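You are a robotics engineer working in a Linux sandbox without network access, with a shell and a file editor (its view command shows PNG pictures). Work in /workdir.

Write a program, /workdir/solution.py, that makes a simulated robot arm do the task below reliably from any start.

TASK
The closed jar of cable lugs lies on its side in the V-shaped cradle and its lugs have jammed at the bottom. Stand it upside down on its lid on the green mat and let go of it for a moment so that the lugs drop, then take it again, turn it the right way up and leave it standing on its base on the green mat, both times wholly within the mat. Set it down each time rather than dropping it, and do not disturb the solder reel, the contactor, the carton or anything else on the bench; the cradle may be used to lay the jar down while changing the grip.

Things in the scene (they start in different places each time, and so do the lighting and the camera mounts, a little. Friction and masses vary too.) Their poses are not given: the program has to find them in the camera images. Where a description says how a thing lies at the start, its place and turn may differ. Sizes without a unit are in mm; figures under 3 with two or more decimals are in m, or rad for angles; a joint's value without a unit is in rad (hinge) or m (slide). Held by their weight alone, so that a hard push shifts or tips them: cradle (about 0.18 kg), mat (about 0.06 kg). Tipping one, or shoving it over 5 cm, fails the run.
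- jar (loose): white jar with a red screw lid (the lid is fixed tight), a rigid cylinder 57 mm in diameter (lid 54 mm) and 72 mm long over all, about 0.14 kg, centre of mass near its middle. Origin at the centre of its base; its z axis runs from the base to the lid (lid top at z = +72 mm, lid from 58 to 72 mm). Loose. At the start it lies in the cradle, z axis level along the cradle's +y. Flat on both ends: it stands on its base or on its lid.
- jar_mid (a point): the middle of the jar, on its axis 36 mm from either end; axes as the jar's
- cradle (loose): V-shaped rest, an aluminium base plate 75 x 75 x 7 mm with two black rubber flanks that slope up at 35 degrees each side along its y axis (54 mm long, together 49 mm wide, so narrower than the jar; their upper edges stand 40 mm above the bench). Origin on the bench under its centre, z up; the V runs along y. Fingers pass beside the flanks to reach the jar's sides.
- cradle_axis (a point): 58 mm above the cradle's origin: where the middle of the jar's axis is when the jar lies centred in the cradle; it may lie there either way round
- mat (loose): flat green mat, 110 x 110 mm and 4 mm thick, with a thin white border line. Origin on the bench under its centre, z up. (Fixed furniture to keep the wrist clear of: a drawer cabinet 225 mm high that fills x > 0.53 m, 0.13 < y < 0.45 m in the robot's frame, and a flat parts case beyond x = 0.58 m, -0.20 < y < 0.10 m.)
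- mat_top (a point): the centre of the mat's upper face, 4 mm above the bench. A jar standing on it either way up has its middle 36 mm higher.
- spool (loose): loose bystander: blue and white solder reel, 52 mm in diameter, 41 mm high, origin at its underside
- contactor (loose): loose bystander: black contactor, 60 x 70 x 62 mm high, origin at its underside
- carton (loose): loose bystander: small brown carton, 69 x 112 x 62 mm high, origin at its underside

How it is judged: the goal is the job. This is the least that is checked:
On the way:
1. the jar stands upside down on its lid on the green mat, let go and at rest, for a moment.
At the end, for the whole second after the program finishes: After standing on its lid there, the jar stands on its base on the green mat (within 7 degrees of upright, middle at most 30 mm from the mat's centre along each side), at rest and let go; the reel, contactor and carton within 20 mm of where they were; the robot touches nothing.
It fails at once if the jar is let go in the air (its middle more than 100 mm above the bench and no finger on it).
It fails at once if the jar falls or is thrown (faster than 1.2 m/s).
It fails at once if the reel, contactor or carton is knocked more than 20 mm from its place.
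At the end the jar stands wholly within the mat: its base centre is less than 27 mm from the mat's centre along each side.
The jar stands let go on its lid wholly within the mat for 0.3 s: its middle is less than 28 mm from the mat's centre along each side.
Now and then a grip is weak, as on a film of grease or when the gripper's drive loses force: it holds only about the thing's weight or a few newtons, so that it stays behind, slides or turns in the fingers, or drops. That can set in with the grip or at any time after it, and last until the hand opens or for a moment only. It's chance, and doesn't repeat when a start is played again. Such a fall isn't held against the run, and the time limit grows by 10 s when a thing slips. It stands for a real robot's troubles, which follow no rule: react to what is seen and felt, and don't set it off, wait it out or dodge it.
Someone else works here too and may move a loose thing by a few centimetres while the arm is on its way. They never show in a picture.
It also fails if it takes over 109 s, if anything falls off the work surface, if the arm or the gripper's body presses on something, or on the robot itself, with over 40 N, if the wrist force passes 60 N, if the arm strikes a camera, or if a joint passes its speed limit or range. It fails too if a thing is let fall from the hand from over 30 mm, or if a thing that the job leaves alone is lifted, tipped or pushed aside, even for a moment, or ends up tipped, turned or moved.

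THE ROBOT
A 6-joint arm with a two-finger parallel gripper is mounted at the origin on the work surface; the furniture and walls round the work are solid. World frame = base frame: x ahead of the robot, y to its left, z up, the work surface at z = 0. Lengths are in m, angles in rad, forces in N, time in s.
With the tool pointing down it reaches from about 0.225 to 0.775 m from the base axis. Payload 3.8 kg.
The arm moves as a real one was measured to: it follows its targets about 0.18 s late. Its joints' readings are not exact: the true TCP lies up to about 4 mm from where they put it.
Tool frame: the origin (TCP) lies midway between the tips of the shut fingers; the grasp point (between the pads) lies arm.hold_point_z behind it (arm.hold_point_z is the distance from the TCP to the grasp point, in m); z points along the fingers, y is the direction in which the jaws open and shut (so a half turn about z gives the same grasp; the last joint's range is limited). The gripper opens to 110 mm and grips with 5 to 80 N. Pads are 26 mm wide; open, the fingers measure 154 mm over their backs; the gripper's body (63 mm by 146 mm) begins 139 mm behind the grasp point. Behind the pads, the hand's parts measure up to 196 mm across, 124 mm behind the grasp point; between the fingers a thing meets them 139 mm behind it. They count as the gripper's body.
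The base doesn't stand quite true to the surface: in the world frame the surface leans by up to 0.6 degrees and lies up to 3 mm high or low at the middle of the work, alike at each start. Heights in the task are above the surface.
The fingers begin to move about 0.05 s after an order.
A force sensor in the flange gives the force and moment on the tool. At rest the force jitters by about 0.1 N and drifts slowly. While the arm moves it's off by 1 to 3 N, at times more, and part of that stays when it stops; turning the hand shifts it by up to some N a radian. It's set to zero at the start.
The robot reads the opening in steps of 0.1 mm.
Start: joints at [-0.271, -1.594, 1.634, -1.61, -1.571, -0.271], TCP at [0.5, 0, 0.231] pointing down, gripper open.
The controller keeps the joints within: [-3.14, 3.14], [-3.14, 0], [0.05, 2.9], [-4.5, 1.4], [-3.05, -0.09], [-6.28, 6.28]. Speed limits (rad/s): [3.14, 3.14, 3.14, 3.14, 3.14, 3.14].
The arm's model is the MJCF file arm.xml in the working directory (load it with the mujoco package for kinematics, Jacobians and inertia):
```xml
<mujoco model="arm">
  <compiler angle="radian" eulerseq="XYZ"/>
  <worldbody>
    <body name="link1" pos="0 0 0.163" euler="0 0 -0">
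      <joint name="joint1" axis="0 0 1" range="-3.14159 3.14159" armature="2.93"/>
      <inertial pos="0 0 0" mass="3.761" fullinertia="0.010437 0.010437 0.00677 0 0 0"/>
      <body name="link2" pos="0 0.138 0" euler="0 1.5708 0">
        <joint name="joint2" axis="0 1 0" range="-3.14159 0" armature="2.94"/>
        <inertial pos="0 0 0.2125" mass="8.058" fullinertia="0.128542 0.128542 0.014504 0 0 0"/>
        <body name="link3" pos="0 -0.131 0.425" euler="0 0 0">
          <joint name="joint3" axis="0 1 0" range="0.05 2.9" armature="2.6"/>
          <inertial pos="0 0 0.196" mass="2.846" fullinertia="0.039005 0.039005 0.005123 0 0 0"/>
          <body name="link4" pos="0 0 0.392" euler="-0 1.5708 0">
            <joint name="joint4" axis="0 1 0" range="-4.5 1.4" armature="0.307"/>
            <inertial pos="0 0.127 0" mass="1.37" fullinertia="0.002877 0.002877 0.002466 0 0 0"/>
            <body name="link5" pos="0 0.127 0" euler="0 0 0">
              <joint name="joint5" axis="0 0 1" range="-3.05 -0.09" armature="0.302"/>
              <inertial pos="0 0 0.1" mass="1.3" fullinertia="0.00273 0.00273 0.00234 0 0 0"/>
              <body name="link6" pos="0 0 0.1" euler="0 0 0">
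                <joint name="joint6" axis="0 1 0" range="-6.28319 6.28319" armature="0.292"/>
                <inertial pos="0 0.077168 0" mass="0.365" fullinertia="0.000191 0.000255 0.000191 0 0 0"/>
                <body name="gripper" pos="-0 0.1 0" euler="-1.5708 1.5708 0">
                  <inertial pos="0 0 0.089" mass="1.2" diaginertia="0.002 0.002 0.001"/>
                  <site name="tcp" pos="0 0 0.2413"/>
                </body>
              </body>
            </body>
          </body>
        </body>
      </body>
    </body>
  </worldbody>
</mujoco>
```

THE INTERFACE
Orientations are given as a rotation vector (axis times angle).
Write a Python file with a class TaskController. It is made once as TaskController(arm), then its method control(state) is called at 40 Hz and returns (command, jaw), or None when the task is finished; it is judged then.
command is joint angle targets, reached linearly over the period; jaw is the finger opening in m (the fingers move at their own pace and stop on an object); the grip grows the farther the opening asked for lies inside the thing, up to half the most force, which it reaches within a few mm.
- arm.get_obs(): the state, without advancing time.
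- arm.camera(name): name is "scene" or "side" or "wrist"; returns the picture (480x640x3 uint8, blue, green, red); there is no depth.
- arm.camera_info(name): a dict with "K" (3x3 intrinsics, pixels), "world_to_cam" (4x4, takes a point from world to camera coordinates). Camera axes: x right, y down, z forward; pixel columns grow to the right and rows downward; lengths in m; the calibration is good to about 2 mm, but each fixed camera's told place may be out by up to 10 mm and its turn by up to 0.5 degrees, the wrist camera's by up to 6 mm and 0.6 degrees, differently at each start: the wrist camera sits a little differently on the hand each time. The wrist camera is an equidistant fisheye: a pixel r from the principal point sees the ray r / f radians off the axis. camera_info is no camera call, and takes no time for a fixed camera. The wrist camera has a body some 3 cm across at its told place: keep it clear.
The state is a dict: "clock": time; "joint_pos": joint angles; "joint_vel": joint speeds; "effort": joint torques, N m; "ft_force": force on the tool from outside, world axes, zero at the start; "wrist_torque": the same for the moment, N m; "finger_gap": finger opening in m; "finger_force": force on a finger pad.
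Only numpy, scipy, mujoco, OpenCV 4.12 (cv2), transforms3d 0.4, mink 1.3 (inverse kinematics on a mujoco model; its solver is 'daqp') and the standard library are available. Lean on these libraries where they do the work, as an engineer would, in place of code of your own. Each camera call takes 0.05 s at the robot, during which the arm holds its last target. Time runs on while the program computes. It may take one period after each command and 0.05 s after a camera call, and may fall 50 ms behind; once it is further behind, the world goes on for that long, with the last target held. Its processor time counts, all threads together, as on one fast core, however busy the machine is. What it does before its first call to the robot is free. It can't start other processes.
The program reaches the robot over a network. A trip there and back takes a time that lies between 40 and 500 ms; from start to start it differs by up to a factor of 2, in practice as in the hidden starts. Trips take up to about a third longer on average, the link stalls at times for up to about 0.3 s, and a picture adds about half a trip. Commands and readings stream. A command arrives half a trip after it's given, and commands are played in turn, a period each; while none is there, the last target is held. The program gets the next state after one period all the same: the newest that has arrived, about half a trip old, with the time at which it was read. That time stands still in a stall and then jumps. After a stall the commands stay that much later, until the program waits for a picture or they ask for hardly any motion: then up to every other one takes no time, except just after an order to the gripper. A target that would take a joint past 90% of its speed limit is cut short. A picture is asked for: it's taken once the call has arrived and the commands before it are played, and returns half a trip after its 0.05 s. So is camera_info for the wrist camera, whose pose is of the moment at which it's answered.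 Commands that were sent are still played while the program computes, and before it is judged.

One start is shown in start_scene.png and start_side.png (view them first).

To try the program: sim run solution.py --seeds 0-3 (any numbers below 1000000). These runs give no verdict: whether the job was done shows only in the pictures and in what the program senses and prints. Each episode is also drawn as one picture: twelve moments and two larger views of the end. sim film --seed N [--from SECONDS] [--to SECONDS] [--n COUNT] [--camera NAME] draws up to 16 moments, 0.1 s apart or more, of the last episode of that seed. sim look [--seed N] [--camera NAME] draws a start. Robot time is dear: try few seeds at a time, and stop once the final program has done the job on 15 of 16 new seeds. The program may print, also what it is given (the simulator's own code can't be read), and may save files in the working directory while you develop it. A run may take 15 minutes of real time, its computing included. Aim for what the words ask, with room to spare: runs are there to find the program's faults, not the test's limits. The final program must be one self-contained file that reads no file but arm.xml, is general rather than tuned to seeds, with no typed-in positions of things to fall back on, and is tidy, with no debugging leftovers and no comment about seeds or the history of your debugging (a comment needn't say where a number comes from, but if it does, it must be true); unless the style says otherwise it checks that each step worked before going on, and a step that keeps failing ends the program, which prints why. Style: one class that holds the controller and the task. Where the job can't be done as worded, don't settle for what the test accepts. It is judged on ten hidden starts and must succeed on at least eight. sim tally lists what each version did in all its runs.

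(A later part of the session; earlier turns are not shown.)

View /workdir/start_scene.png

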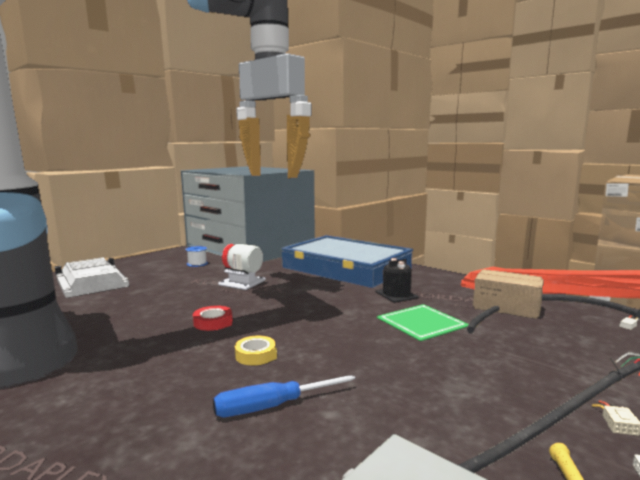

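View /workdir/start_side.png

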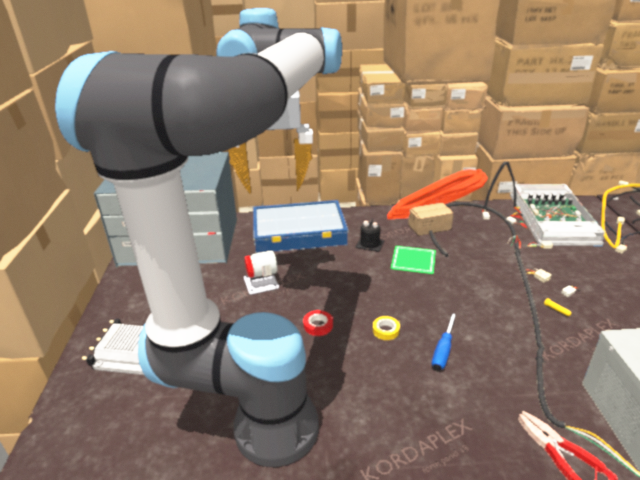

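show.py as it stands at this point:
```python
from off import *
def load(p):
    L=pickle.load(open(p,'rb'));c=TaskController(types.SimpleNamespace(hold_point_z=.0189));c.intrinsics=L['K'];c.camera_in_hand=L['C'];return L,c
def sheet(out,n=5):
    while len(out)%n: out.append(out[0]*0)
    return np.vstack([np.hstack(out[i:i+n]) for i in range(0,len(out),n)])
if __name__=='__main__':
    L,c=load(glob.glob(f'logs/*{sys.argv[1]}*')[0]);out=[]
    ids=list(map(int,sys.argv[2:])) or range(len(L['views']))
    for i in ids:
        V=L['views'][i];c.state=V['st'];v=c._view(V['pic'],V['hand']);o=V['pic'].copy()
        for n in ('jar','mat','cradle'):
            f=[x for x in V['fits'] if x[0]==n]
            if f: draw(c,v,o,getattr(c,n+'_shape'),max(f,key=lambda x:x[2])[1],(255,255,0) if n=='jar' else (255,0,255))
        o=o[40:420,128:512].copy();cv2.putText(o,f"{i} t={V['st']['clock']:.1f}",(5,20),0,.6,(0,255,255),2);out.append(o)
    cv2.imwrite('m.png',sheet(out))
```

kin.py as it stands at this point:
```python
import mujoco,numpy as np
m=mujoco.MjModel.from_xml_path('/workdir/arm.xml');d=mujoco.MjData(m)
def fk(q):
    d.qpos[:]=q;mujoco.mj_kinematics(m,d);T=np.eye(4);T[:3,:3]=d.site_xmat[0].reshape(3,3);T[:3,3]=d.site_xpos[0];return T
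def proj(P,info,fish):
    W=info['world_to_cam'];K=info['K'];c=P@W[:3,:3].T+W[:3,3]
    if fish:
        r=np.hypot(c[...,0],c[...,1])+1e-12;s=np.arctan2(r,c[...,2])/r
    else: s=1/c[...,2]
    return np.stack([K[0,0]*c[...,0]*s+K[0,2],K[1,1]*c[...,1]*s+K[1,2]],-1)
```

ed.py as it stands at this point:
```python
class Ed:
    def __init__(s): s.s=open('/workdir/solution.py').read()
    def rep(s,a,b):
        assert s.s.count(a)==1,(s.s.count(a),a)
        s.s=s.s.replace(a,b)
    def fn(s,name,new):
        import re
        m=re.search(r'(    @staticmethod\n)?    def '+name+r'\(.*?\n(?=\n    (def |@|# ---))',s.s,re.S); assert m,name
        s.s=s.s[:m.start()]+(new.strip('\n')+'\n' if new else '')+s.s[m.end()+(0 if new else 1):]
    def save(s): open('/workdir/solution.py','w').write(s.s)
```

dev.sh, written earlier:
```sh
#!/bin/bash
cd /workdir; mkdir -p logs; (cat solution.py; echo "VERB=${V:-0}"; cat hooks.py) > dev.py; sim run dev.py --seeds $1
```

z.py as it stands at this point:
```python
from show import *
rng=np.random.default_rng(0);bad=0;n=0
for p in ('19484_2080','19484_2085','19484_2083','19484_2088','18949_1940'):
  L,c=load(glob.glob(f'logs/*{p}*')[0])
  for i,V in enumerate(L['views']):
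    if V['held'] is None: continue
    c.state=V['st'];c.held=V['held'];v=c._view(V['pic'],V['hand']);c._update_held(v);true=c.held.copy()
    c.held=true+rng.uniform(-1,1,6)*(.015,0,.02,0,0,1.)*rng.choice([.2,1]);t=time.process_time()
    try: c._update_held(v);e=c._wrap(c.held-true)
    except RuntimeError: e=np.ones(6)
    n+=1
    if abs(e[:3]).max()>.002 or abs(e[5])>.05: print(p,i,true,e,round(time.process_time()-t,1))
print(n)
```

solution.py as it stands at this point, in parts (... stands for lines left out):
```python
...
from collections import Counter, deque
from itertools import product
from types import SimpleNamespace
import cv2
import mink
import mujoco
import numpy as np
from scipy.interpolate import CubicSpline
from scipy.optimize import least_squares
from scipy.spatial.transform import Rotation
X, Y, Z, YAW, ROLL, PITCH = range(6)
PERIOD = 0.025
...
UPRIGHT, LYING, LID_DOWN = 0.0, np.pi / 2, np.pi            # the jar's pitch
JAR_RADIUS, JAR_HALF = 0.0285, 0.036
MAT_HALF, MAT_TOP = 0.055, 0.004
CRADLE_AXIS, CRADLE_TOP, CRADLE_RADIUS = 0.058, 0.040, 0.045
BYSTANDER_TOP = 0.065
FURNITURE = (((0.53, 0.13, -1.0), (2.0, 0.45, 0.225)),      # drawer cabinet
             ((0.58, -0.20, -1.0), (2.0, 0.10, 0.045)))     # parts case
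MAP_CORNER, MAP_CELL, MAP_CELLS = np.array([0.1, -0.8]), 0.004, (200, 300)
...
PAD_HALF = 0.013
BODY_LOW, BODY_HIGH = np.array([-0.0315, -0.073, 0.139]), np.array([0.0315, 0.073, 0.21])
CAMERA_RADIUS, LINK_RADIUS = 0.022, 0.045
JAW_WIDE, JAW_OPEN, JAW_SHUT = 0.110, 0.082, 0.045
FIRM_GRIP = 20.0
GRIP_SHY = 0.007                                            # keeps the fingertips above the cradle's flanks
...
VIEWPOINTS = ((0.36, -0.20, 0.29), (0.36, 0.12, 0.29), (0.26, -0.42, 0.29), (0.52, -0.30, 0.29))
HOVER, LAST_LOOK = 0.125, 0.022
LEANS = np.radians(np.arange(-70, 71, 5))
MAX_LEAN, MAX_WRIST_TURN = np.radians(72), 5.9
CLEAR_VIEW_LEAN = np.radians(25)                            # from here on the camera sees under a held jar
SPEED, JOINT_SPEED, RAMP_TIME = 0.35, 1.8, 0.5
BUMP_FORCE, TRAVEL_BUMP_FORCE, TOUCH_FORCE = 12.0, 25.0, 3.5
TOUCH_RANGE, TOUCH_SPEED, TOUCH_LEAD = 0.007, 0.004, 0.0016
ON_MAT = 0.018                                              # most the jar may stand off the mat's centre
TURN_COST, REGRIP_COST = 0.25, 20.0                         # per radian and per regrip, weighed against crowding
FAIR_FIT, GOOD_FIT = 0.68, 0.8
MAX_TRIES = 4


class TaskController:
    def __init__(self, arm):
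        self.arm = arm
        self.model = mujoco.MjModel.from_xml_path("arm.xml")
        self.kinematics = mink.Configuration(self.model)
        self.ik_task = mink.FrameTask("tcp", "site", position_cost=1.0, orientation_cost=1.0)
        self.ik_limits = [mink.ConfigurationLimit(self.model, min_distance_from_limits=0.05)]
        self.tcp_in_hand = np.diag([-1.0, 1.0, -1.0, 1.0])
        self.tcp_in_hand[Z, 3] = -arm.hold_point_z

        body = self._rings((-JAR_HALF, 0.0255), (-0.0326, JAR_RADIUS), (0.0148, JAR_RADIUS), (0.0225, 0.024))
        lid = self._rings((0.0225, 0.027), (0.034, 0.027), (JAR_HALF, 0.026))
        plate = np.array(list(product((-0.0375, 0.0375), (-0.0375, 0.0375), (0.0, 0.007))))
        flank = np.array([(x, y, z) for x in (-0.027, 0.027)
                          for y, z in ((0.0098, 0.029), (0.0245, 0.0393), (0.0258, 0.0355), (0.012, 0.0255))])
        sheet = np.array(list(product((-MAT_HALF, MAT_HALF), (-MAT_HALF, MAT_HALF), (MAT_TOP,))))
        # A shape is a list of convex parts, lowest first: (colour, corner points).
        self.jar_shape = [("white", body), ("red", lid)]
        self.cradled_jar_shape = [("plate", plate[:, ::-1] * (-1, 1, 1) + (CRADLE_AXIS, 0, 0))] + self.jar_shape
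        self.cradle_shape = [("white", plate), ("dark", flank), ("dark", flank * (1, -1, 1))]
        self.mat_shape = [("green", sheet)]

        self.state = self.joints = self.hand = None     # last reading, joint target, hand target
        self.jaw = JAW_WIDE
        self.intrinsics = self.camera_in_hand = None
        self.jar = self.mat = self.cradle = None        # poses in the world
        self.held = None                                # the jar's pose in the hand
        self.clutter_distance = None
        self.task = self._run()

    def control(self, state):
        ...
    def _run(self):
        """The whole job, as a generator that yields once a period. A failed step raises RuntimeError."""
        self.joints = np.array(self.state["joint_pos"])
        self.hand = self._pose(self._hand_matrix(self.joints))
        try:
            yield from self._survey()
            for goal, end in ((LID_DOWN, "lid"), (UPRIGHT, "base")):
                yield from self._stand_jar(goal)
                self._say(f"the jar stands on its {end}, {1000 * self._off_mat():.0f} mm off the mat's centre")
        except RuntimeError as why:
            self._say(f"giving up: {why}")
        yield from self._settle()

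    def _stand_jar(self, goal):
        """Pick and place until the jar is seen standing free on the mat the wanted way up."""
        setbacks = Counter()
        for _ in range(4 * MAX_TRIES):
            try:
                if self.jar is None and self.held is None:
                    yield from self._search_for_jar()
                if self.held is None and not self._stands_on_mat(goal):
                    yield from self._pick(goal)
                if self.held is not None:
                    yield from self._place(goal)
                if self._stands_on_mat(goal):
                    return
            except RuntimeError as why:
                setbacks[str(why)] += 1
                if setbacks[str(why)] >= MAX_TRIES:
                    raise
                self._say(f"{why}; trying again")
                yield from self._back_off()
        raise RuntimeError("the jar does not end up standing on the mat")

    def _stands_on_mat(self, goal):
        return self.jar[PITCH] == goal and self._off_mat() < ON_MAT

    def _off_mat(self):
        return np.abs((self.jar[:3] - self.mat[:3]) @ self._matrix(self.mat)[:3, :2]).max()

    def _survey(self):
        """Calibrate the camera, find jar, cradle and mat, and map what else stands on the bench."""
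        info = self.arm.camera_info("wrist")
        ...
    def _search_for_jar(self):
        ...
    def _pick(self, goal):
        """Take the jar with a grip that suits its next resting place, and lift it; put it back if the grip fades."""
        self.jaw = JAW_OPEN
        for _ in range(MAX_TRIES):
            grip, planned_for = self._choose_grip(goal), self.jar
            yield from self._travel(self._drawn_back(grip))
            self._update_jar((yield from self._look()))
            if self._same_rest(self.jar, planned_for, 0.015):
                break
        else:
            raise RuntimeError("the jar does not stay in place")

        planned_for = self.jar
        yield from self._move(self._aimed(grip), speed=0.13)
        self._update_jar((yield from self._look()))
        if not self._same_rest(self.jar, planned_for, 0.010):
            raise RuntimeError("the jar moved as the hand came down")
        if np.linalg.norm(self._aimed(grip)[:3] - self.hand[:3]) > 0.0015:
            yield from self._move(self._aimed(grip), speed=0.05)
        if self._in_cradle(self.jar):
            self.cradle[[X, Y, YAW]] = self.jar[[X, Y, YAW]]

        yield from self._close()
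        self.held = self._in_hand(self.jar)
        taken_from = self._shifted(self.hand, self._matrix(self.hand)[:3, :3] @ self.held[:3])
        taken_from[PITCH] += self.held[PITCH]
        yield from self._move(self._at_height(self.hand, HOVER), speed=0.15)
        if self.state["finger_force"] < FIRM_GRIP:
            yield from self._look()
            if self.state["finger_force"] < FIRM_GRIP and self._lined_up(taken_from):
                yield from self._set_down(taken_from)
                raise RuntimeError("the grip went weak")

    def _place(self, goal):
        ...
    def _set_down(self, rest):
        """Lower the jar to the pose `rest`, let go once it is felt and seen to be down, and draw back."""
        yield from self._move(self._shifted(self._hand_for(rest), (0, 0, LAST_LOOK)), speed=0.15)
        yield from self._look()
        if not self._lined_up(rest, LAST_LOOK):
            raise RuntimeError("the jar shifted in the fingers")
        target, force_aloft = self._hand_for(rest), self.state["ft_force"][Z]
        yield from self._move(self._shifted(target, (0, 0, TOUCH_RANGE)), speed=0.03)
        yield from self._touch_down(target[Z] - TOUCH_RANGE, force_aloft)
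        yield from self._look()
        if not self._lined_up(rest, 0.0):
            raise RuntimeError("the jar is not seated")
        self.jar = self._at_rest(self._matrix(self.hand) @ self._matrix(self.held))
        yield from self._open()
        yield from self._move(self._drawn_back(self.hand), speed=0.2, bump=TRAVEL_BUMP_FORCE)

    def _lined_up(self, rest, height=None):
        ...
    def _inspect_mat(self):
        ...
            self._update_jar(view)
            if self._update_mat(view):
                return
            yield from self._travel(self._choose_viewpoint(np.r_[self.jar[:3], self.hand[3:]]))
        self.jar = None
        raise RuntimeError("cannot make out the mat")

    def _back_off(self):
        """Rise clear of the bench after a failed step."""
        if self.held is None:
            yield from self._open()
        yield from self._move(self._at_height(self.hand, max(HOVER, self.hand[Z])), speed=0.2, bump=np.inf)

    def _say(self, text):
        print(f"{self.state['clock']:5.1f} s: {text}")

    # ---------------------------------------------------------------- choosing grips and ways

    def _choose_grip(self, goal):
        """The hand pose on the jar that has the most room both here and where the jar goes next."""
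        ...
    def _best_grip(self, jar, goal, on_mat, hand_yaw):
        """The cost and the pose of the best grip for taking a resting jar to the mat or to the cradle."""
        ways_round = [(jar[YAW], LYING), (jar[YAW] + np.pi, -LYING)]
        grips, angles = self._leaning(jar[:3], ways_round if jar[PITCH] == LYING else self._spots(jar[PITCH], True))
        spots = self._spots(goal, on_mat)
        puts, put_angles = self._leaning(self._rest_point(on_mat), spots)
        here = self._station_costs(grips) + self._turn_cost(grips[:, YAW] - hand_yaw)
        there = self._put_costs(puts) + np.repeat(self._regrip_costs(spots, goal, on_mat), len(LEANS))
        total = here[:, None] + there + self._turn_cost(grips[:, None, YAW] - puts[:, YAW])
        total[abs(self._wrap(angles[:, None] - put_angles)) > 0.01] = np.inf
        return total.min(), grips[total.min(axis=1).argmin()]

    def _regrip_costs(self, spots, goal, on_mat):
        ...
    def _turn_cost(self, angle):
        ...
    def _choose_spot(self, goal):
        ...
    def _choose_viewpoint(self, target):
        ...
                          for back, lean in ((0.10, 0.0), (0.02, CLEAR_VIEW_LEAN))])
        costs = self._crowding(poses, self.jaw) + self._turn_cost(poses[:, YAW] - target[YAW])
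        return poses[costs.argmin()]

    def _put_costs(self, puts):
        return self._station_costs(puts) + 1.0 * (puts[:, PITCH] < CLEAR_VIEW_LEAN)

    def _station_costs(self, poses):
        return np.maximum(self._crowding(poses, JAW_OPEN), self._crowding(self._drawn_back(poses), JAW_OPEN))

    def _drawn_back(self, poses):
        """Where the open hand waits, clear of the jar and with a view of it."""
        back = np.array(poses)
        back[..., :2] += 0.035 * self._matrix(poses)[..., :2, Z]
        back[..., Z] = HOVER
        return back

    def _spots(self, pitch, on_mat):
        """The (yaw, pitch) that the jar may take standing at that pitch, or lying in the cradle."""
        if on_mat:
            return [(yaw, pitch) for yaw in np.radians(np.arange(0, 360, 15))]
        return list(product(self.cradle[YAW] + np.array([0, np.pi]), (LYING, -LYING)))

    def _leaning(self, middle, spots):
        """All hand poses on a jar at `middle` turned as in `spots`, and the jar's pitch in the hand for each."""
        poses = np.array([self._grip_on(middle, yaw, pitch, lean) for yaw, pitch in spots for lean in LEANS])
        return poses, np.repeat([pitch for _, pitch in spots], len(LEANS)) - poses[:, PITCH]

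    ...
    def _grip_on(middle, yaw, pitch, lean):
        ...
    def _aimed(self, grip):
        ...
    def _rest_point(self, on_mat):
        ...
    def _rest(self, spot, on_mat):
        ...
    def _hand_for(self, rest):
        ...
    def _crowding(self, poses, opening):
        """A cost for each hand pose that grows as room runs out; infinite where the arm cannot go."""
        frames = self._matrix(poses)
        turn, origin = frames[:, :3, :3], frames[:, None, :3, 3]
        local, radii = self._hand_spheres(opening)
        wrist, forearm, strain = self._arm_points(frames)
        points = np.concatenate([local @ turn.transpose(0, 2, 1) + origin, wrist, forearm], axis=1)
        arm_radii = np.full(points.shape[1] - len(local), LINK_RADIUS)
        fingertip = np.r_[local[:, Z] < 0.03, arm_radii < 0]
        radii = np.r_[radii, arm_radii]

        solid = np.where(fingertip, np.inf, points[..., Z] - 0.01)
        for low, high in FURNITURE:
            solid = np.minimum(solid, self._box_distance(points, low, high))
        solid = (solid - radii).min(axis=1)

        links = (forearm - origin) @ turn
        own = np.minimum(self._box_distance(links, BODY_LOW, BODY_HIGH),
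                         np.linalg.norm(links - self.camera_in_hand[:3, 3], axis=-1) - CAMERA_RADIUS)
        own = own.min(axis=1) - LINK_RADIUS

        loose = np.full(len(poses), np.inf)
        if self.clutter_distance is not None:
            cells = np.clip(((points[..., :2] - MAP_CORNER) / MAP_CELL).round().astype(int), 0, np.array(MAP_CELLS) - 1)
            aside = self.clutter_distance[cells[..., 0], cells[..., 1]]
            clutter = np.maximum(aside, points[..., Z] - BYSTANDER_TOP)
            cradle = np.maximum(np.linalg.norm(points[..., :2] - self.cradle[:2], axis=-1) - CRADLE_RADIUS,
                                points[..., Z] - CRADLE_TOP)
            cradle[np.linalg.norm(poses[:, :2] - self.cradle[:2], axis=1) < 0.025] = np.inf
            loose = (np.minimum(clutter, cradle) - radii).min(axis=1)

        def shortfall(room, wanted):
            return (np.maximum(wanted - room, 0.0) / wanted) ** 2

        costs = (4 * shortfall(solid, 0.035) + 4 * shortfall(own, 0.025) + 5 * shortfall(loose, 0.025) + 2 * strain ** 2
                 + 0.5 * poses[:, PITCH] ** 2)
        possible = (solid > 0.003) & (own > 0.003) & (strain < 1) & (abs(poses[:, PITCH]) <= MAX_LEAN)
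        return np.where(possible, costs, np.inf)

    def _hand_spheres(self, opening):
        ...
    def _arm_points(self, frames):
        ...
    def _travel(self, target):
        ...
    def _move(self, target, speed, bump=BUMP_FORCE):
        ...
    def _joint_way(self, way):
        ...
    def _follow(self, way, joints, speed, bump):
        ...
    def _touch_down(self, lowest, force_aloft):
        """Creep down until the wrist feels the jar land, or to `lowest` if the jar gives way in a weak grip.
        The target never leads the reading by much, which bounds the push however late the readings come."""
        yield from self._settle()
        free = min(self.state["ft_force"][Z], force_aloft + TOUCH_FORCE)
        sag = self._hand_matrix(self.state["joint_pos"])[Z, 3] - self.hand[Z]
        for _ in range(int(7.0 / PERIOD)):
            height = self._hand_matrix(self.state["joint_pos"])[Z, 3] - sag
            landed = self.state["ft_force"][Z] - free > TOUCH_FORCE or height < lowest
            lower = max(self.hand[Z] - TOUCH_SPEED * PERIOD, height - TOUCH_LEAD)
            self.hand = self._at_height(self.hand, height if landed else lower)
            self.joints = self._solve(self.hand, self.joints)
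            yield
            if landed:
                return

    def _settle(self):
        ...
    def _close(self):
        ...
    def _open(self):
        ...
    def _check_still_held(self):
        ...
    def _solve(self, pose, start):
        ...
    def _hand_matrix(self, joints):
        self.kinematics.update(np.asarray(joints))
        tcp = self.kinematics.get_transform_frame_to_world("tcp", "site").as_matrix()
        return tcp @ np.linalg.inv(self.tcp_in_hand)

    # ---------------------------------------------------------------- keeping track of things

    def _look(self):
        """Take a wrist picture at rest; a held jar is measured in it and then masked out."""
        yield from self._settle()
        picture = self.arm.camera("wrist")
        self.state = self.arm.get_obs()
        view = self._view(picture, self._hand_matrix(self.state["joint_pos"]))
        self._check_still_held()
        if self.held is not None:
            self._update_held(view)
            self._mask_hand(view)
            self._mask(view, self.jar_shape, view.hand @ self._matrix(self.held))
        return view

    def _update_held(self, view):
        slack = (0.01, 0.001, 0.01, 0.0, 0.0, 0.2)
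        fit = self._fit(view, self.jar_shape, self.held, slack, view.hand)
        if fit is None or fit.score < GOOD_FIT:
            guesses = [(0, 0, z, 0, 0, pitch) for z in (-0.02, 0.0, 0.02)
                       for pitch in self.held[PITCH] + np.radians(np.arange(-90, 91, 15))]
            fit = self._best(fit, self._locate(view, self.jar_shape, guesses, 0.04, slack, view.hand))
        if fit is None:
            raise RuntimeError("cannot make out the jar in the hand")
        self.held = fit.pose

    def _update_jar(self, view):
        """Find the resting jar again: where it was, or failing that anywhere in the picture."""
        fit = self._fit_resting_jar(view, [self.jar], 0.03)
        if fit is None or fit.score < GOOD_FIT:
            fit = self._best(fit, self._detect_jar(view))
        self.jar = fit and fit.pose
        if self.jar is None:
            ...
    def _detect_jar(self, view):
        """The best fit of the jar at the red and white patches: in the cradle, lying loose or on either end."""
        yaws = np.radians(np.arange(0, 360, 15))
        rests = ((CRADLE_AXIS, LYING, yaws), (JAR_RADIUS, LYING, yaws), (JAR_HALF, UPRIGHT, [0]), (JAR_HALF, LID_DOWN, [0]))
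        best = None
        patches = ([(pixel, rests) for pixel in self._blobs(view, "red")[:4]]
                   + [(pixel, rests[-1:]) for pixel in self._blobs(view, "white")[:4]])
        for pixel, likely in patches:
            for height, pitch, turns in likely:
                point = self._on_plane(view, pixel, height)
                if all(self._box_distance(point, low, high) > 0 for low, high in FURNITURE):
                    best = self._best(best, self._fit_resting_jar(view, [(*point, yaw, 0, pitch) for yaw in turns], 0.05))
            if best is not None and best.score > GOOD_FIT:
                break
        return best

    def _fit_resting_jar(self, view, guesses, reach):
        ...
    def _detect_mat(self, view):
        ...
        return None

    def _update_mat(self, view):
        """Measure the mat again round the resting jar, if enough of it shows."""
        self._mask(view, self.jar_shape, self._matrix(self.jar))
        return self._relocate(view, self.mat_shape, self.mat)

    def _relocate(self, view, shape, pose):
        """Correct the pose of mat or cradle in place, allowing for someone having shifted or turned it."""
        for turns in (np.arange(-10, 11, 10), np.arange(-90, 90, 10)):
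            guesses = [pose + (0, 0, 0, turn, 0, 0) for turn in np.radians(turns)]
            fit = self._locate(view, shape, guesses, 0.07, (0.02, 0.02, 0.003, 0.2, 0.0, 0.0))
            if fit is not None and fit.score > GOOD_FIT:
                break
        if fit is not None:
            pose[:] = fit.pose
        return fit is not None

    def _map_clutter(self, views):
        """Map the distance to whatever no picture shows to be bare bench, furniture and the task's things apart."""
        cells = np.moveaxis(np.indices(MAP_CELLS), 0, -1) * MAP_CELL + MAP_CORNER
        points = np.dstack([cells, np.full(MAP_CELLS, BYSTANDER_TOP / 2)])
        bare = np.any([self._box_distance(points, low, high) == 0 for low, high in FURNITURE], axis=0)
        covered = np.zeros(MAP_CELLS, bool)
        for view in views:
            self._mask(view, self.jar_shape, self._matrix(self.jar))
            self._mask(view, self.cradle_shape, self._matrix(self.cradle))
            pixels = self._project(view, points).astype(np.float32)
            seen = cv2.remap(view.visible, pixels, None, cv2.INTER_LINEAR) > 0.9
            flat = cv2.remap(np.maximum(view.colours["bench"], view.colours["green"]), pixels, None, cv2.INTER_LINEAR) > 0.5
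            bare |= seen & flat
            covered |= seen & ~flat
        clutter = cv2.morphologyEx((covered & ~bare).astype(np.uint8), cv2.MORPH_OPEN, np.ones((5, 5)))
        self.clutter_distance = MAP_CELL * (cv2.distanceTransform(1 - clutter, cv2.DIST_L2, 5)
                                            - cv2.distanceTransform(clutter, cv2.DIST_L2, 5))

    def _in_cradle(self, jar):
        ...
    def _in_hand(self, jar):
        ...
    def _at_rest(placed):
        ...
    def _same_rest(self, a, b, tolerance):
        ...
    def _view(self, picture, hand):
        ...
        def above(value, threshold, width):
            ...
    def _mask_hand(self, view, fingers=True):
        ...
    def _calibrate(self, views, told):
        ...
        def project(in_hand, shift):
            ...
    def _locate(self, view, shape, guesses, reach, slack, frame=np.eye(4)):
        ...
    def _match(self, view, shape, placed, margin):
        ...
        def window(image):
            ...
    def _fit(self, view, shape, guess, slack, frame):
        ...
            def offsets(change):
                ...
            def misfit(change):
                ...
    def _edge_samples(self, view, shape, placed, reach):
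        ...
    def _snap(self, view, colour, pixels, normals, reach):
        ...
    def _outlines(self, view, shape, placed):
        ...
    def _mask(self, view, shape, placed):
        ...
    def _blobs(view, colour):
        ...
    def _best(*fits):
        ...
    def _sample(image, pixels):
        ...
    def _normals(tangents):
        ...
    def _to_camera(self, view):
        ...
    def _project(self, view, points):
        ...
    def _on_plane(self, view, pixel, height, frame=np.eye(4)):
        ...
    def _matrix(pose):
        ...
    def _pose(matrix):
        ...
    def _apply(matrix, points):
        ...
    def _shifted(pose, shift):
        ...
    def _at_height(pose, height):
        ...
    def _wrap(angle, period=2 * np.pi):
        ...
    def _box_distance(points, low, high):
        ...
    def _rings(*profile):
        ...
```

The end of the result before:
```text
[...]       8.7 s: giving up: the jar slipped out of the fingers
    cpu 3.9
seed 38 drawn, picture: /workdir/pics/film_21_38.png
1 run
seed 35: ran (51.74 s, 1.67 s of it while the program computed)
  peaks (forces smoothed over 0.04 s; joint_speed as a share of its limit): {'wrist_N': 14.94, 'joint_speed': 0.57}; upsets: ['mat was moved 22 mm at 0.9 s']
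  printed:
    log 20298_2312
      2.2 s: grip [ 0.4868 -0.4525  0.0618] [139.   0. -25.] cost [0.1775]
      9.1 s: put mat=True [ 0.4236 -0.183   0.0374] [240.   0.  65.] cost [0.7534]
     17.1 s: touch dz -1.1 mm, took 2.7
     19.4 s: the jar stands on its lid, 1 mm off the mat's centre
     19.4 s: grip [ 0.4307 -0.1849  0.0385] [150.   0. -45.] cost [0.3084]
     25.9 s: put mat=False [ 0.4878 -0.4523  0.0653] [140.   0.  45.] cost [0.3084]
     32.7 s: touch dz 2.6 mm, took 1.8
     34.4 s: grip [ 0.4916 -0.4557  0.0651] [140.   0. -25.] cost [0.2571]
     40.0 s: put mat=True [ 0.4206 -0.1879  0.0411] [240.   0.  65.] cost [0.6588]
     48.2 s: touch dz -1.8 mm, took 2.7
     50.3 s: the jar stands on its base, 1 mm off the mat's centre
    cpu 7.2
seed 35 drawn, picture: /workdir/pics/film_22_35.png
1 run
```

```bash
cd /workdir; python show.py 20014_2256 4 5 6 7 8 9 10 11 12 13; cp m.png m3.png; python show.py 20241_2280; python -c "
import cv2,numpy as np,pickle,glob
from kin import *
cv2.imwrite('m.png',np.vstack([cv2.imread('m3.png'),cv2.imread('m.png')]))
np.set_printoptions(precision=4,suppress=True,linewidth=170)
l=pickle.load(open(glob.glob('logs/20241*')[0],'rb'))['log']
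for r in l[(l[:,0]>7.5)]:
    T=fk(r[13:19]);print(r[:7],r[9].round(4),(T[:3,3]-.0189*T[:3,2])[2].round(4))
"; sim film --seed 38 --from 7.5 --to 10 --n 12 --camera wrist
```

View /workdir/m.png

```text
[ 7.625   2.014   0.9422 -0.501   0.0821  0.      0.045 ] 0.0624 0.0624
[ 7.6583  2.0582  1.0951 -0.8073  0.0821  0.      0.045 ] 0.0624 0.0624
[ 7.6583  2.0582  1.0951 -0.8073  0.0821  0.      0.045 ] 0.0624 0.0624
[ 7.6583  2.0582  1.0951 -0.8073  0.0821  0.      0.045 ] 0.0624 0.0624
[ 7.6583  2.0582  1.0951 -0.8073  0.0821  0.      0.045 ] 0.0624 0.0624
[ 7.6583  2.0582  1.0951 -0.8073  0.0821  0.      0.045 ] 0.0624 0.0624
[ 7.6583  2.0582  1.0951 -0.8073  0.0821  0.      0.045 ] 0.0624 0.0624
[ 7.6583  2.0582  1.0951 -0.8073  0.0821  0.      0.045 ] 0.0624 0.0624
[ 7.8333  2.0731  1.2509 -0.465   0.0593  0.      0.045 ] 0.0624 0.0624
[ 7.8583  1.2718 -1.5806 -0.7537  0.0545 40.7819  0.045 ] 0.0624 0.0624
[ 7.8833  1.9811  1.0571 -0.649   0.0545 39.9786  0.045 ] 0.0624 0.0624
[ 7.9     2.3143  1.2016 -0.3929  0.0545 39.9788  0.045 ] 0.0624 0.0624
[ 7.9167  2.2165  1.4046 -0.7514  0.0545 39.9788  0.045 ] 0.0624 0.0624
[ 7.9583  2.1913  1.4512 -0.6041  0.0545 39.9788  0.045 ] 0.0624 0.0624
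[ 7.9833  2.4021  1.3379 -0.5993  0.0545 39.9788  0.045 ] 0.0625 0.0624
[ 8.      2.4241  0.886  -0.5435  0.0545 39.9788  0.045 ] 0.0626 0.0624
[ 8.0167  1.7118  1.514  -0.6936  0.0545 39.9788  0.045 ] 0.0628 0.0624
[ 8.0333  2.3413  0.8492 -0.3424  0.0538 40.6346  0.045 ] 0.0632 0.0624
[ 8.075   2.0318  1.4159 -0.3079  0.054  33.7906  0.045 ] 0.0638 0.0624
[ 8.1083  2.3214  0.8192 -0.2219  0.054  32.9677  0.045 ] 0.0646 0.0625
[ 8.1333  2.4533  1.3431 -0.5192  0.0541 32.7942  0.045 ] 0.0658 0.0624
[ 8.1583  2.212   1.0753 -0.4922  0.0541 32.7334  0.045 ] 0.0673 0.0624
[ 8.1833  2.2778  0.9141 -0.1266  0.0541 32.712   0.045 ] 0.0691 0.0624
[ 8.2     2.37    1.6193 -0.4612  0.0541 32.7062  0.045 ] 0.0713 0.0624
[ 8.225   2.0455  1.3779 -0.4387  0.0541 32.7024  0.045 ] 0.0738 0.0624
[ 8.2583  2.6147  1.3858 -0.3489  0.0541 32.7009  0.045 ] 0.0766 0.0624
[ 8.2667  2.1304  0.925  -0.3866  0.0541 32.7007  0.045 ] 0.0797 0.0624
[ 8.2917  2.1441  1.341  -0.1798  0.0541 32.7005  0.045 ] 0.083 0.0624
[ 8.3333  2.3426  0.9184 -0.575   0.0541 32.7002  0.045 ] 0.0865 0.0625
[ 8.35    2.0158  1.2407 -0.6422  0.0541 32.6998  0.045 ] 0.0901 0.0625
[ 8.375   2.1067  1.5281 -1.1013  0.0541 32.6984  0.045 ] 0.0937 0.0625
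[ 8.4083  2.0113  1.3589 -2.3297  0.0541 32.6942  0.045 ] 0.0973 0.0625
[ 8.425   1.9495  1.1192 -2.5304  0.0541 32.6949  0.045 ] 0.1009 0.0626
[ 8.4583  2.0812  1.1126 -2.4884  0.054  32.6965  0.045 ] 0.1044 0.0628
[ 8.4833  2.0258  1.0917 -2.8743  0.054  32.6975  0.045 ] 0.1077 0.0631
[ 8.5083  1.5469  1.4513 -2.7889  0.054  32.6975  0.045 ] 0.1108 0.0636
[ 8.5333  1.8679  1.6598 -2.9971  0.0538 32.6976  0.045 ] 0.1136 0.0644
[ 8.55    1.6952  1.2822 -2.6059  0.0538 32.6969  0.045 ] 0.1161 0.065
[ 8.5667  1.8544  1.3752 -2.4866  0.0537 32.6965  0.045 ] 0.1183 0.0657
[ 8.5917  2.1259  1.1765 -2.1779  0.0534 32.6945  0.045 ] 0.1202 0.067
[ 8.6167  2.3983  1.7012 -0.6711  0.0532 32.6869  0.045 ] 0.1217 0.0686
[ 8.6583  1.1571  1.6721  2.8216  0.0521 32.6853  0.045 ] 0.1228 0.0719
[ 8.6833  1.762   1.183   9.1171  0.0506 32.677   0.045 ] 0.1237 0.0744
[ 8.7083  1.1402  1.3564 12.5351  0.0486 25.4779  0.045 ] 0.1237 0.0772
[ 8.725   0.3156  0.6082 14.3205  0.0479 29.7353  0.045 ] 0.1237 0.0792
[ 8.7583  0.7423 -0.4147  7.7215  0.0467 12.7521  0.045 ] 0.1237 0.0832
[8.775  0.1192 0.1901 3.8018 0.0462 7.2294 0.045 ] 0.1237 0.0852
[8.7917 1.5566 0.756  1.4341 0.0459 3.4945 0.045 ] 0.1237 0.0871
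[ 8.8333  1.3742  1.4895 -1.9721  0.0453  0.0956  0.045 ] 0.1237 0.092
[ 8.8583  1.6032  1.43   -1.2633  0.0452  0.      0.045 ] 0.1237 0.0951
[ 8.875   1.3381  1.35   -1.6306  0.0452  0.      0.045 ] 0.1237 0.0973
[ 8.9083  1.5668  1.5599 -1.5367  0.0451  0.      0.045 ] 0.1237 0.1015
[ 8.9333  1.6977  0.7679 -1.2622  0.0451  0.      0.045 ] 0.1237 0.1045
[ 8.95    2.3824  1.4042 -1.0171  0.0451  0.      0.045 ] 0.1237 0.1065
[ 8.9667  1.956   1.7753 -1.3048  0.0451  0.      0.045 ] 0.1237 0.1083
[ 9.0083  2.1161  2.161  -1.3834  0.0451  0.      0.045 ] 0.1237 0.1125
[ 9.025   1.5854  2.209  -1.2036  0.0451  0.      0.045 ] 0.1237 0.114
[ 9.0583  1.8912  2.1214 -1.0561  0.0449  0.      0.045 ] 0.1237 0.1166
[ 9.0833  2.0513  1.9587 -0.9615  0.0449  0.      0.045 ] 0.1237 0.1182
[ 9.1     1.7856  1.0546 -0.3936  0.0449  0.      0.045 ] 0.1237 0.1191
[ 9.125   1.9536  1.5331 -0.7558  0.0449  0.      0.045 ] 0.1237 0.1201
[ 9.1583  2.0798  1.1396 -0.124   0.0449  0.      0.045 ] 0.1237 0.1212
[ 9.175   2.161   1.3639 -0.6918  0.0449  0.      0.045 ] 0.1237 0.1216
[ 9.2083  2.0593  0.8916 -0.9869  0.0449  0.      0.045 ] 0.1237 0.1222
[ 9.225   2.2427  1.392  -1.1429  0.0449  0.      0.045 ] 0.1237 0.1225
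[ 9.2583  2.0044  1.5295 -1.5135  0.0449  0.      0.045 ] 0.1237 0.1229
[ 9.2833  2.2575  1.4296 -1.5879  0.0449  0.      0.045 ] 0.1237 0.123
[ 9.3083  2.1895  1.4877 -1.8376  0.0449  0.      0.045 ] 0.1237 0.1232
[ 9.3333  1.9487  1.1733 -1.8101  0.0449  0.      0.045 ] 0.1237 0.1233
picture: /workdir/pics/part_0_38.png
```

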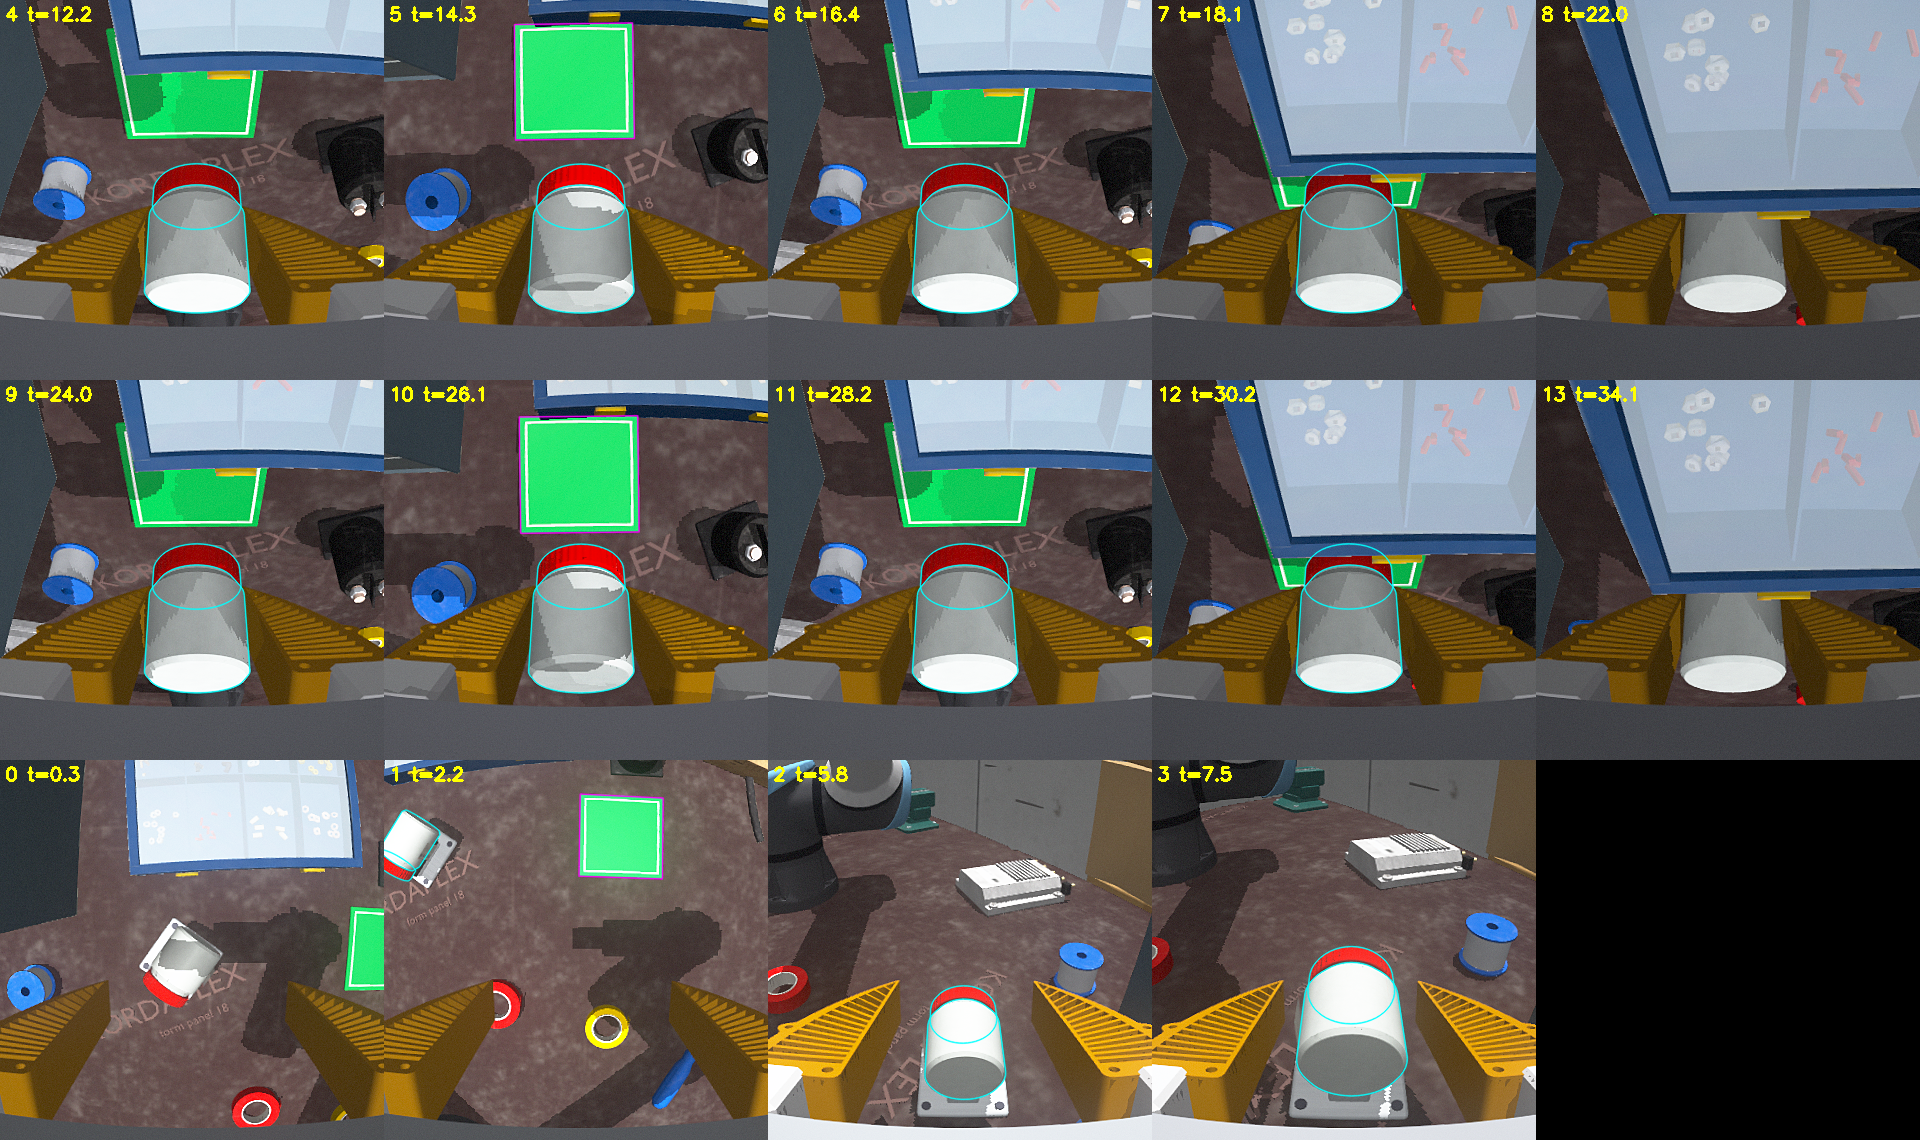

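```bash
cd /workdir; export OMP_NUM_THREADS=1 OPENBLAS_NUM_THREADS=1; python - <<'E'
from ed import Ed
e=Ed()
e.fn('_stand_jar','''
    def _stand_jar(self, goal):
        """Pick and place until the jar is seen standing free on the mat the wanted way up."""
        setbacks, failed = Counter(), False
        for _ in range(4 * MAX_TRIES):
            try:
                if failed:
                    yield from self._back_off()
                    failed = False
                if self.jar is None and self.held is None:
                    yield from self._search_for_jar()
                if self.held is None and not self._stands_on_mat(goal):
                    yield from self._pick(goal)
                if self.held is not None:
                    yield from self._place(goal)
                if self._stands_on_mat(goal):
                    return
            except RuntimeError as why:
                setbacks[str(why)] += 1
                if setbacks[str(why)] >= MAX_TRIES:
                    raise
                self._say(f"{why}; trying again")
                failed = True
        raise RuntimeError("the jar does not end up standing on the mat")
''')
e.fn('_back_off','''
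    def _back_off(self):
        """Rise clear of the bench after a failed step. A jar that is not in the hand has to be found anew."""
        if self.held is None:
            self.jar = None
            yield from self._open()
        yield from self._move(self._at_height(self.hand, max(HOVER, self.hand[Z])), speed=0.2, bump=np.inf)
''')
e.rep("self._move(self._at_height(self.hand, HOVER), speed=0.15)","self._move(self._at_height(self.hand, HOVER), speed=0.15, bump=TRAVEL_BUMP_FORCE)")
e.rep('''        yield from self._touch_down(target[Z] - TOUCH_RANGE, force_aloft)
        yield from self._look()
''','''        felt = yield from self._touch_down(target[Z] - TOUCH_RANGE, force_aloft)
        yield from self._look(jar_must_show=not felt)
''')
e.rep('''however late the readings come."""''','''however late the readings come.
        Returns whether the landing was felt."""''')
e.rep('''            landed = self.state["ft_force"][Z] - free > TOUCH_FORCE or height < lowest
''','''            felt = self.state["ft_force"][Z] - free > TOUCH_FORCE
            done = felt or height < lowest
''')
e.rep("height if landed else lower","height if done else lower")
e.rep('''            if landed:
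                return
''','''            if done:
                return felt
        return False
''')
e.rep("def _look(self):","def _look(self, jar_must_show=True):")
e.rep('''            self._update_held(view)
''','''            if not self._update_held(view) and jar_must_show:
                raise RuntimeError("cannot make out the jar in the hand")
''')
e.fn('_update_held','''
    def _update_held(self, view):
        """Measure how the jar sits between the pads, searching widely if it has slid or turned."""
        slack = (0.01, 0.001, 0.01, 0.0, 0.0, 0.2)
        fit = self._fit(view, self.jar_shape, self.held, slack, view.hand)
        if fit is None or fit.score < SURE_FIT:
            guesses = [(0, 0, z, 0, 0, pitch) for z in (-0.026, -0.014, -0.002, 0.014)
                       for pitch in self.held[PITCH] + np.radians(np.arange(-90, 91, 15))]
            fit = self._best(fit, self._locate(view, self.jar_shape, guesses, 0.035, slack, view.hand, shortlist=8))
        if fit is not None:
            self.held = fit.pose
        return fit is not None
''')
e.rep("FAIR_FIT, GOOD_FIT = 0.68, 0.8","FAIR_FIT, GOOD_FIT, SURE_FIT = 0.68, 0.8, 0.85")
e.fn('_locate','''
    def _locate(self, view, shape, guesses, reach, slack, frame=np.eye(4), shortlist=1):
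        """Slide the shape's picture at each guess up to `reach` sideways, and fit from the best matches."""
        matches = []
        for guess in np.array(guesses, float):
            placed = frame @ self._matrix(guess)
            distance = self._apply(self._to_camera(view), placed[:3, 3])
            if distance[Z] < 0.1:
                continue
            margin = int(reach * self.intrinsics[0, 0] / np.linalg.norm(distance))
            scores, _ = self._match(view, shape, placed, margin)
            _, score, _, corner = cv2.minMaxLoc(scores)
            if score > 0.25:
                pixel = self._project(view, placed[:3, 3]) + 2 * (np.array(corner) - margin // 2)
                matches.append((score, np.r_[self._on_plane(view, pixel, guess[Z], frame), guess[3:]]))
        matches.sort(key=lambda match: -match[0])
        return self._best(*(self._fit(view, shape, pose, slack, frame) for _, pose in matches[:shortlist]))
''')
e.fn('_relocate','''
    def _relocate(self, view, shape, pose):
        """Correct the pose of mat or cradle in place, allowing for someone having shifted or turned it."""
        fit = None
        for turns in (np.arange(-10, 11, 10), np.arange(-90, 90, 10)):
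            if fit is None or fit.score < GOOD_FIT:
                guesses = [pose + (0, 0, 0, turn, 0, 0) for turn in np.radians(turns)]
                fit = self._best(fit, self._locate(view, shape, guesses, 0.07, (0.02, 0.02, 0.003, 0.2, 0.0, 0.0)))
        if fit is not None:
            pose[:] = fit.pose
        return fit is not None
''')
e.fn('_station_costs','''
    def _station_costs(self, poses):
        """The cost of working at each pose: crowding there or when drawn back, and a blocked view of the jar."""
        crowding = np.maximum(self._crowding(poses, JAW_OPEN), self._crowding(self._drawn_back(poses), JAW_OPEN))
        camera = (self._matrix(poses) @ self.camera_in_hand)[:, :3, 3]
        sight = np.linspace(poses[:, :3] - (0, 0, JAR_HALF), camera, 16, axis=1)[:, 2:]
        blocked = np.minimum(self._furniture_room(sight), self._clutter_room(sight)).min(axis=1) < 0.005
        return crowding + 4.0 * blocked

    def _furniture_room(self, points):
        return np.min([self._box_distance(points, low, high) for low, high in FURNITURE], axis=0)

    def _clutter_room(self, points):
        cells = np.clip(((points[..., :2] - MAP_CORNER) / MAP_CELL).round().astype(int), 0, np.array(MAP_CELLS) - 1)
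        return np.maximum(self.clutter_distance[cells[..., 0], cells[..., 1]], points[..., Z] - BYSTANDER_TOP)
''')
a=e.s.index("        solid = np.where(fingertip");b=e.s.index("        links = (forearm")
e.s=e.s[:a]+'''        bench = np.where(fingertip, np.inf, points[..., Z] - 0.01)
        solid = (np.minimum(bench, self._furniture_room(points)) - radii).min(axis=1)

'''+e.s[b:]
a=e.s.index("        loose = np.full(len(poses)");b=e.s.index("        def shortfall")
e.s=e.s[:a]+'''        loose = self._clutter_room(points)
        if self.cradle is not None:
            cradle = np.maximum(np.linalg.norm(points[..., :2] - self.cradle[:2], axis=-1) - CRADLE_RADIUS,
                                points[..., Z] - CRADLE_TOP)
            elsewhere = np.linalg.norm(poses[:, :2] - self.cradle[:2], axis=1) > 0.025
            loose[elsewhere] = np.minimum(loose, cradle)[elsewhere]
        loose = (loose - radii).min(axis=1)

'''+e.s[b:]
e.rep("self.clutter_distance = None","self.clutter_distance = np.full(MAP_CELLS, np.inf)")
e.rep("np.any([self._box_distance(points, low, high) == 0 for low, high in FURNITURE], axis=0)","self._furniture_room(points) == 0")
e.rep("all(self._box_distance(point, low, high) > 0 for low, high in FURNITURE)","self._furniture_room(point) > 0")
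e.save()
E
cat > z.py <<'E'
from show import *
rng=np.random.default_rng(int(sys.argv[1]));n=0;low=[]
for p in sys.argv[2:]:
  L,c=load(glob.glob(f'logs/*{p}*')[0])
  for i,V in enumerate(L['views']):
    if V['held'] is None: continue
    c.state=V['st'];c.held=V['held'];v=c._view(V['pic'],V['hand']);c._update_held(v);true=c.held.copy()
    f=c._fit(v,c.jar_shape,true,(.01,.001,.01,0,0,.2),v.hand);low.append(f and round(float(f.score),2))
    for k in range(2):
      c.held=true+rng.uniform(-1,1,6)*(.015,0,.02,0,0,1.)*(.2,1)[k];t=time.process_time()
      e=c._wrap(c.held-true) if c._update_held(v) else np.ones(6)
      e=c._wrap(c.held-true);n+=1
      if abs(e[:3]).max()>.002 or abs(e[5])>.05: print(p,i,true,e,round(time.process_time()-t,1))
print(n,low)
E
python z.py 0 19484_2080 18949_1940 & python z.py 1 19484_2085 19793 & python z.py 2 19484_2083 20298 & python z.py 3 19484_2088 18949_1938 & wait; ./dev.sh 33; ./dev.sh 38
```

```text
19484_2080 19 [-0.0031 -0.0001 -0.0054  0.      0.     -0.9555] [-0.0002 -0.0001 -0.0026  0.      0.     -0.0202] 0.1
34 [0.96, 0.94, 0.94, 0.94, 0.92, 0.91, 0.91, 0.9, 0.89, 0.96, 0.95, 0.93, 0.91, 0.92, 0.87, 0.96, 0.94]
18949_1938 4 [-0.0025  0.0001 -0.0076  0.      0.      2.0037] [-0.0008  0.      0.0001  0.      0.      0.0859] 0.1
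18949_1938 8 [ 0.007  -0.0001 -0.0035  0.      0.     -2.6235] [ 0.0017  0.     -0.0015  0.      0.     -0.0873] 0.1
30 [0.96, 0.93, 0.93, 0.95, 0.95, 0.9, 0.94, 0.93, 0.93, 0.93, 0.93, 0.95, 0.95, 0.95, 0.95]
36 [0.94, 0.92, 0.92, 0.93, 0.94, 0.93, 0.94, 0.93, 0.93, 0.95, 0.94, 0.95, 0.93, 0.93, 0.91, 0.93, 0.92, 0.92]
20298 4 [-0.0024 -0.0001 -0.0064  0.      0.      2.0073] [-0.0006 -0.      0.0004  0.      0.      0.0646] 0.1
20298 4 [-0.0024 -0.0001 -0.0064  0.      0.      2.0073] [-0.0006 -0.      0.0006  0.      0.      0.0636] 0.1
20298 5 [-0.0024 -0.0001 -0.0062  0.      0.      2.0081] [-0.0006 -0.      0.0005  0.      0.      0.0657] 0.1
20298 5 [-0.0024 -0.0001 -0.0062  0.      0.      2.0081] [-0.0005 -0.      0.0007  0.      0.      0.0624] 0.1
36 [0.95, 0.94, 0.93, 0.93, 0.92, 0.91, 0.92, 0.91, 0.93, 0.95, 0.94, 0.94, 0.91, 0.91, 0.91, 0.94, 0.94, 0.93]
seed 33: ran (55.73 s, 2.0 s of it while the program computed)
  peaks (forces smoothed over 0.04 s; joint_speed as a share of its limit): {'wrist_N': 6.98, 'joint_speed': 0.57}; upsets: ['mat was moved 18 mm at 10.5 s']
  printed:
    log 20889_2406
      2.4 s: grip [ 0.56   -0.2681  0.0631] [101.   0. -40.] cost [0.2437]
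      9.3 s: put mat=True [0.5164 0.0317 0.0393] [150.   0.  50.] cost [2.3489]
     12.1 s: put mat=True [0.5274 0.0392 0.0386] [150.   0.  51.] cost [3.4193]
     18.0 s: touch dz 2.7 mm, took 1.9
     21.0 s: the jar stands on its lid, 1 mm off the mat's centre
     21.0 s: grip [0.5412 0.0363 0.0394] [180.   0. -45.] cost [2.4036]
     27.5 s: put mat=False [ 0.5594 -0.2629  0.0651] [282.   0.  45.] cost [0.3084]
     35.8 s: touch dz 2.3 mm, took 1.9
     37.2 s: grip [ 0.5568 -0.2591  0.0638] [281.   0. -55.] cost [0.9822]
     43.2 s: put mat=True [0.5272 0.0351 0.0371] [180.   0.  35.] cost [1.4082]
     51.3 s: touch dz 1.1 mm, took 2.3
     54.2 s: the jar stands on its base, 0 mm off the mat's centre
    cpu 8.7
seed 33 drawn, picture: /workdir/pics/film_23_33.png
1 run
seed 38: ran (58.11 s, 5.33 s of it while the program computed)
  peaks (forces smoothed over 0.04 s; joint_speed as a share of its limit): {'wrist_N': 7.55, 'joint_speed': 0.57}; upsets: ['mat was moved 34 mm at 4.4 s']
  printed:
    log 21053_2430
      2.2 s: grip [0.4885 0.0125 0.0636] [144.   0. -65.] cost [0.6965]
      9.6 s: put mat=True [ 0.4936 -0.2505  0.0374] [135.   0.  25.] cost [1.6195]
     19.7 s: touch dz 2.8 mm, took 1.9
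     22.2 s: the jar stands on its lid, 1 mm off the mat's centre
     22.2 s: grip [ 0.5033 -0.2783  0.039 ] [285.   0. -40.] cost [1.1447]
     29.6 s: put mat=False [0.4823 0.0167 0.065 ] [145.   0.  50.] cost [2.2839]
     37.0 s: touch dz 3.6 mm, took 1.5
     38.7 s: grip [0.4847 0.016  0.0665] [145.   0. -65.] cost [0.6435]
     45.2 s: put mat=True [ 0.5024 -0.2791  0.0385] [105.   0.  25.] cost [0.2952]
     54.2 s: touch dz 2.1 mm, took 2.0
     56.7 s: the jar stands on its base, 2 mm off the mat's centre
    cpu 20.2
seed 38 drawn, picture: /workdir/pics/film_24_38.png
1 run
```

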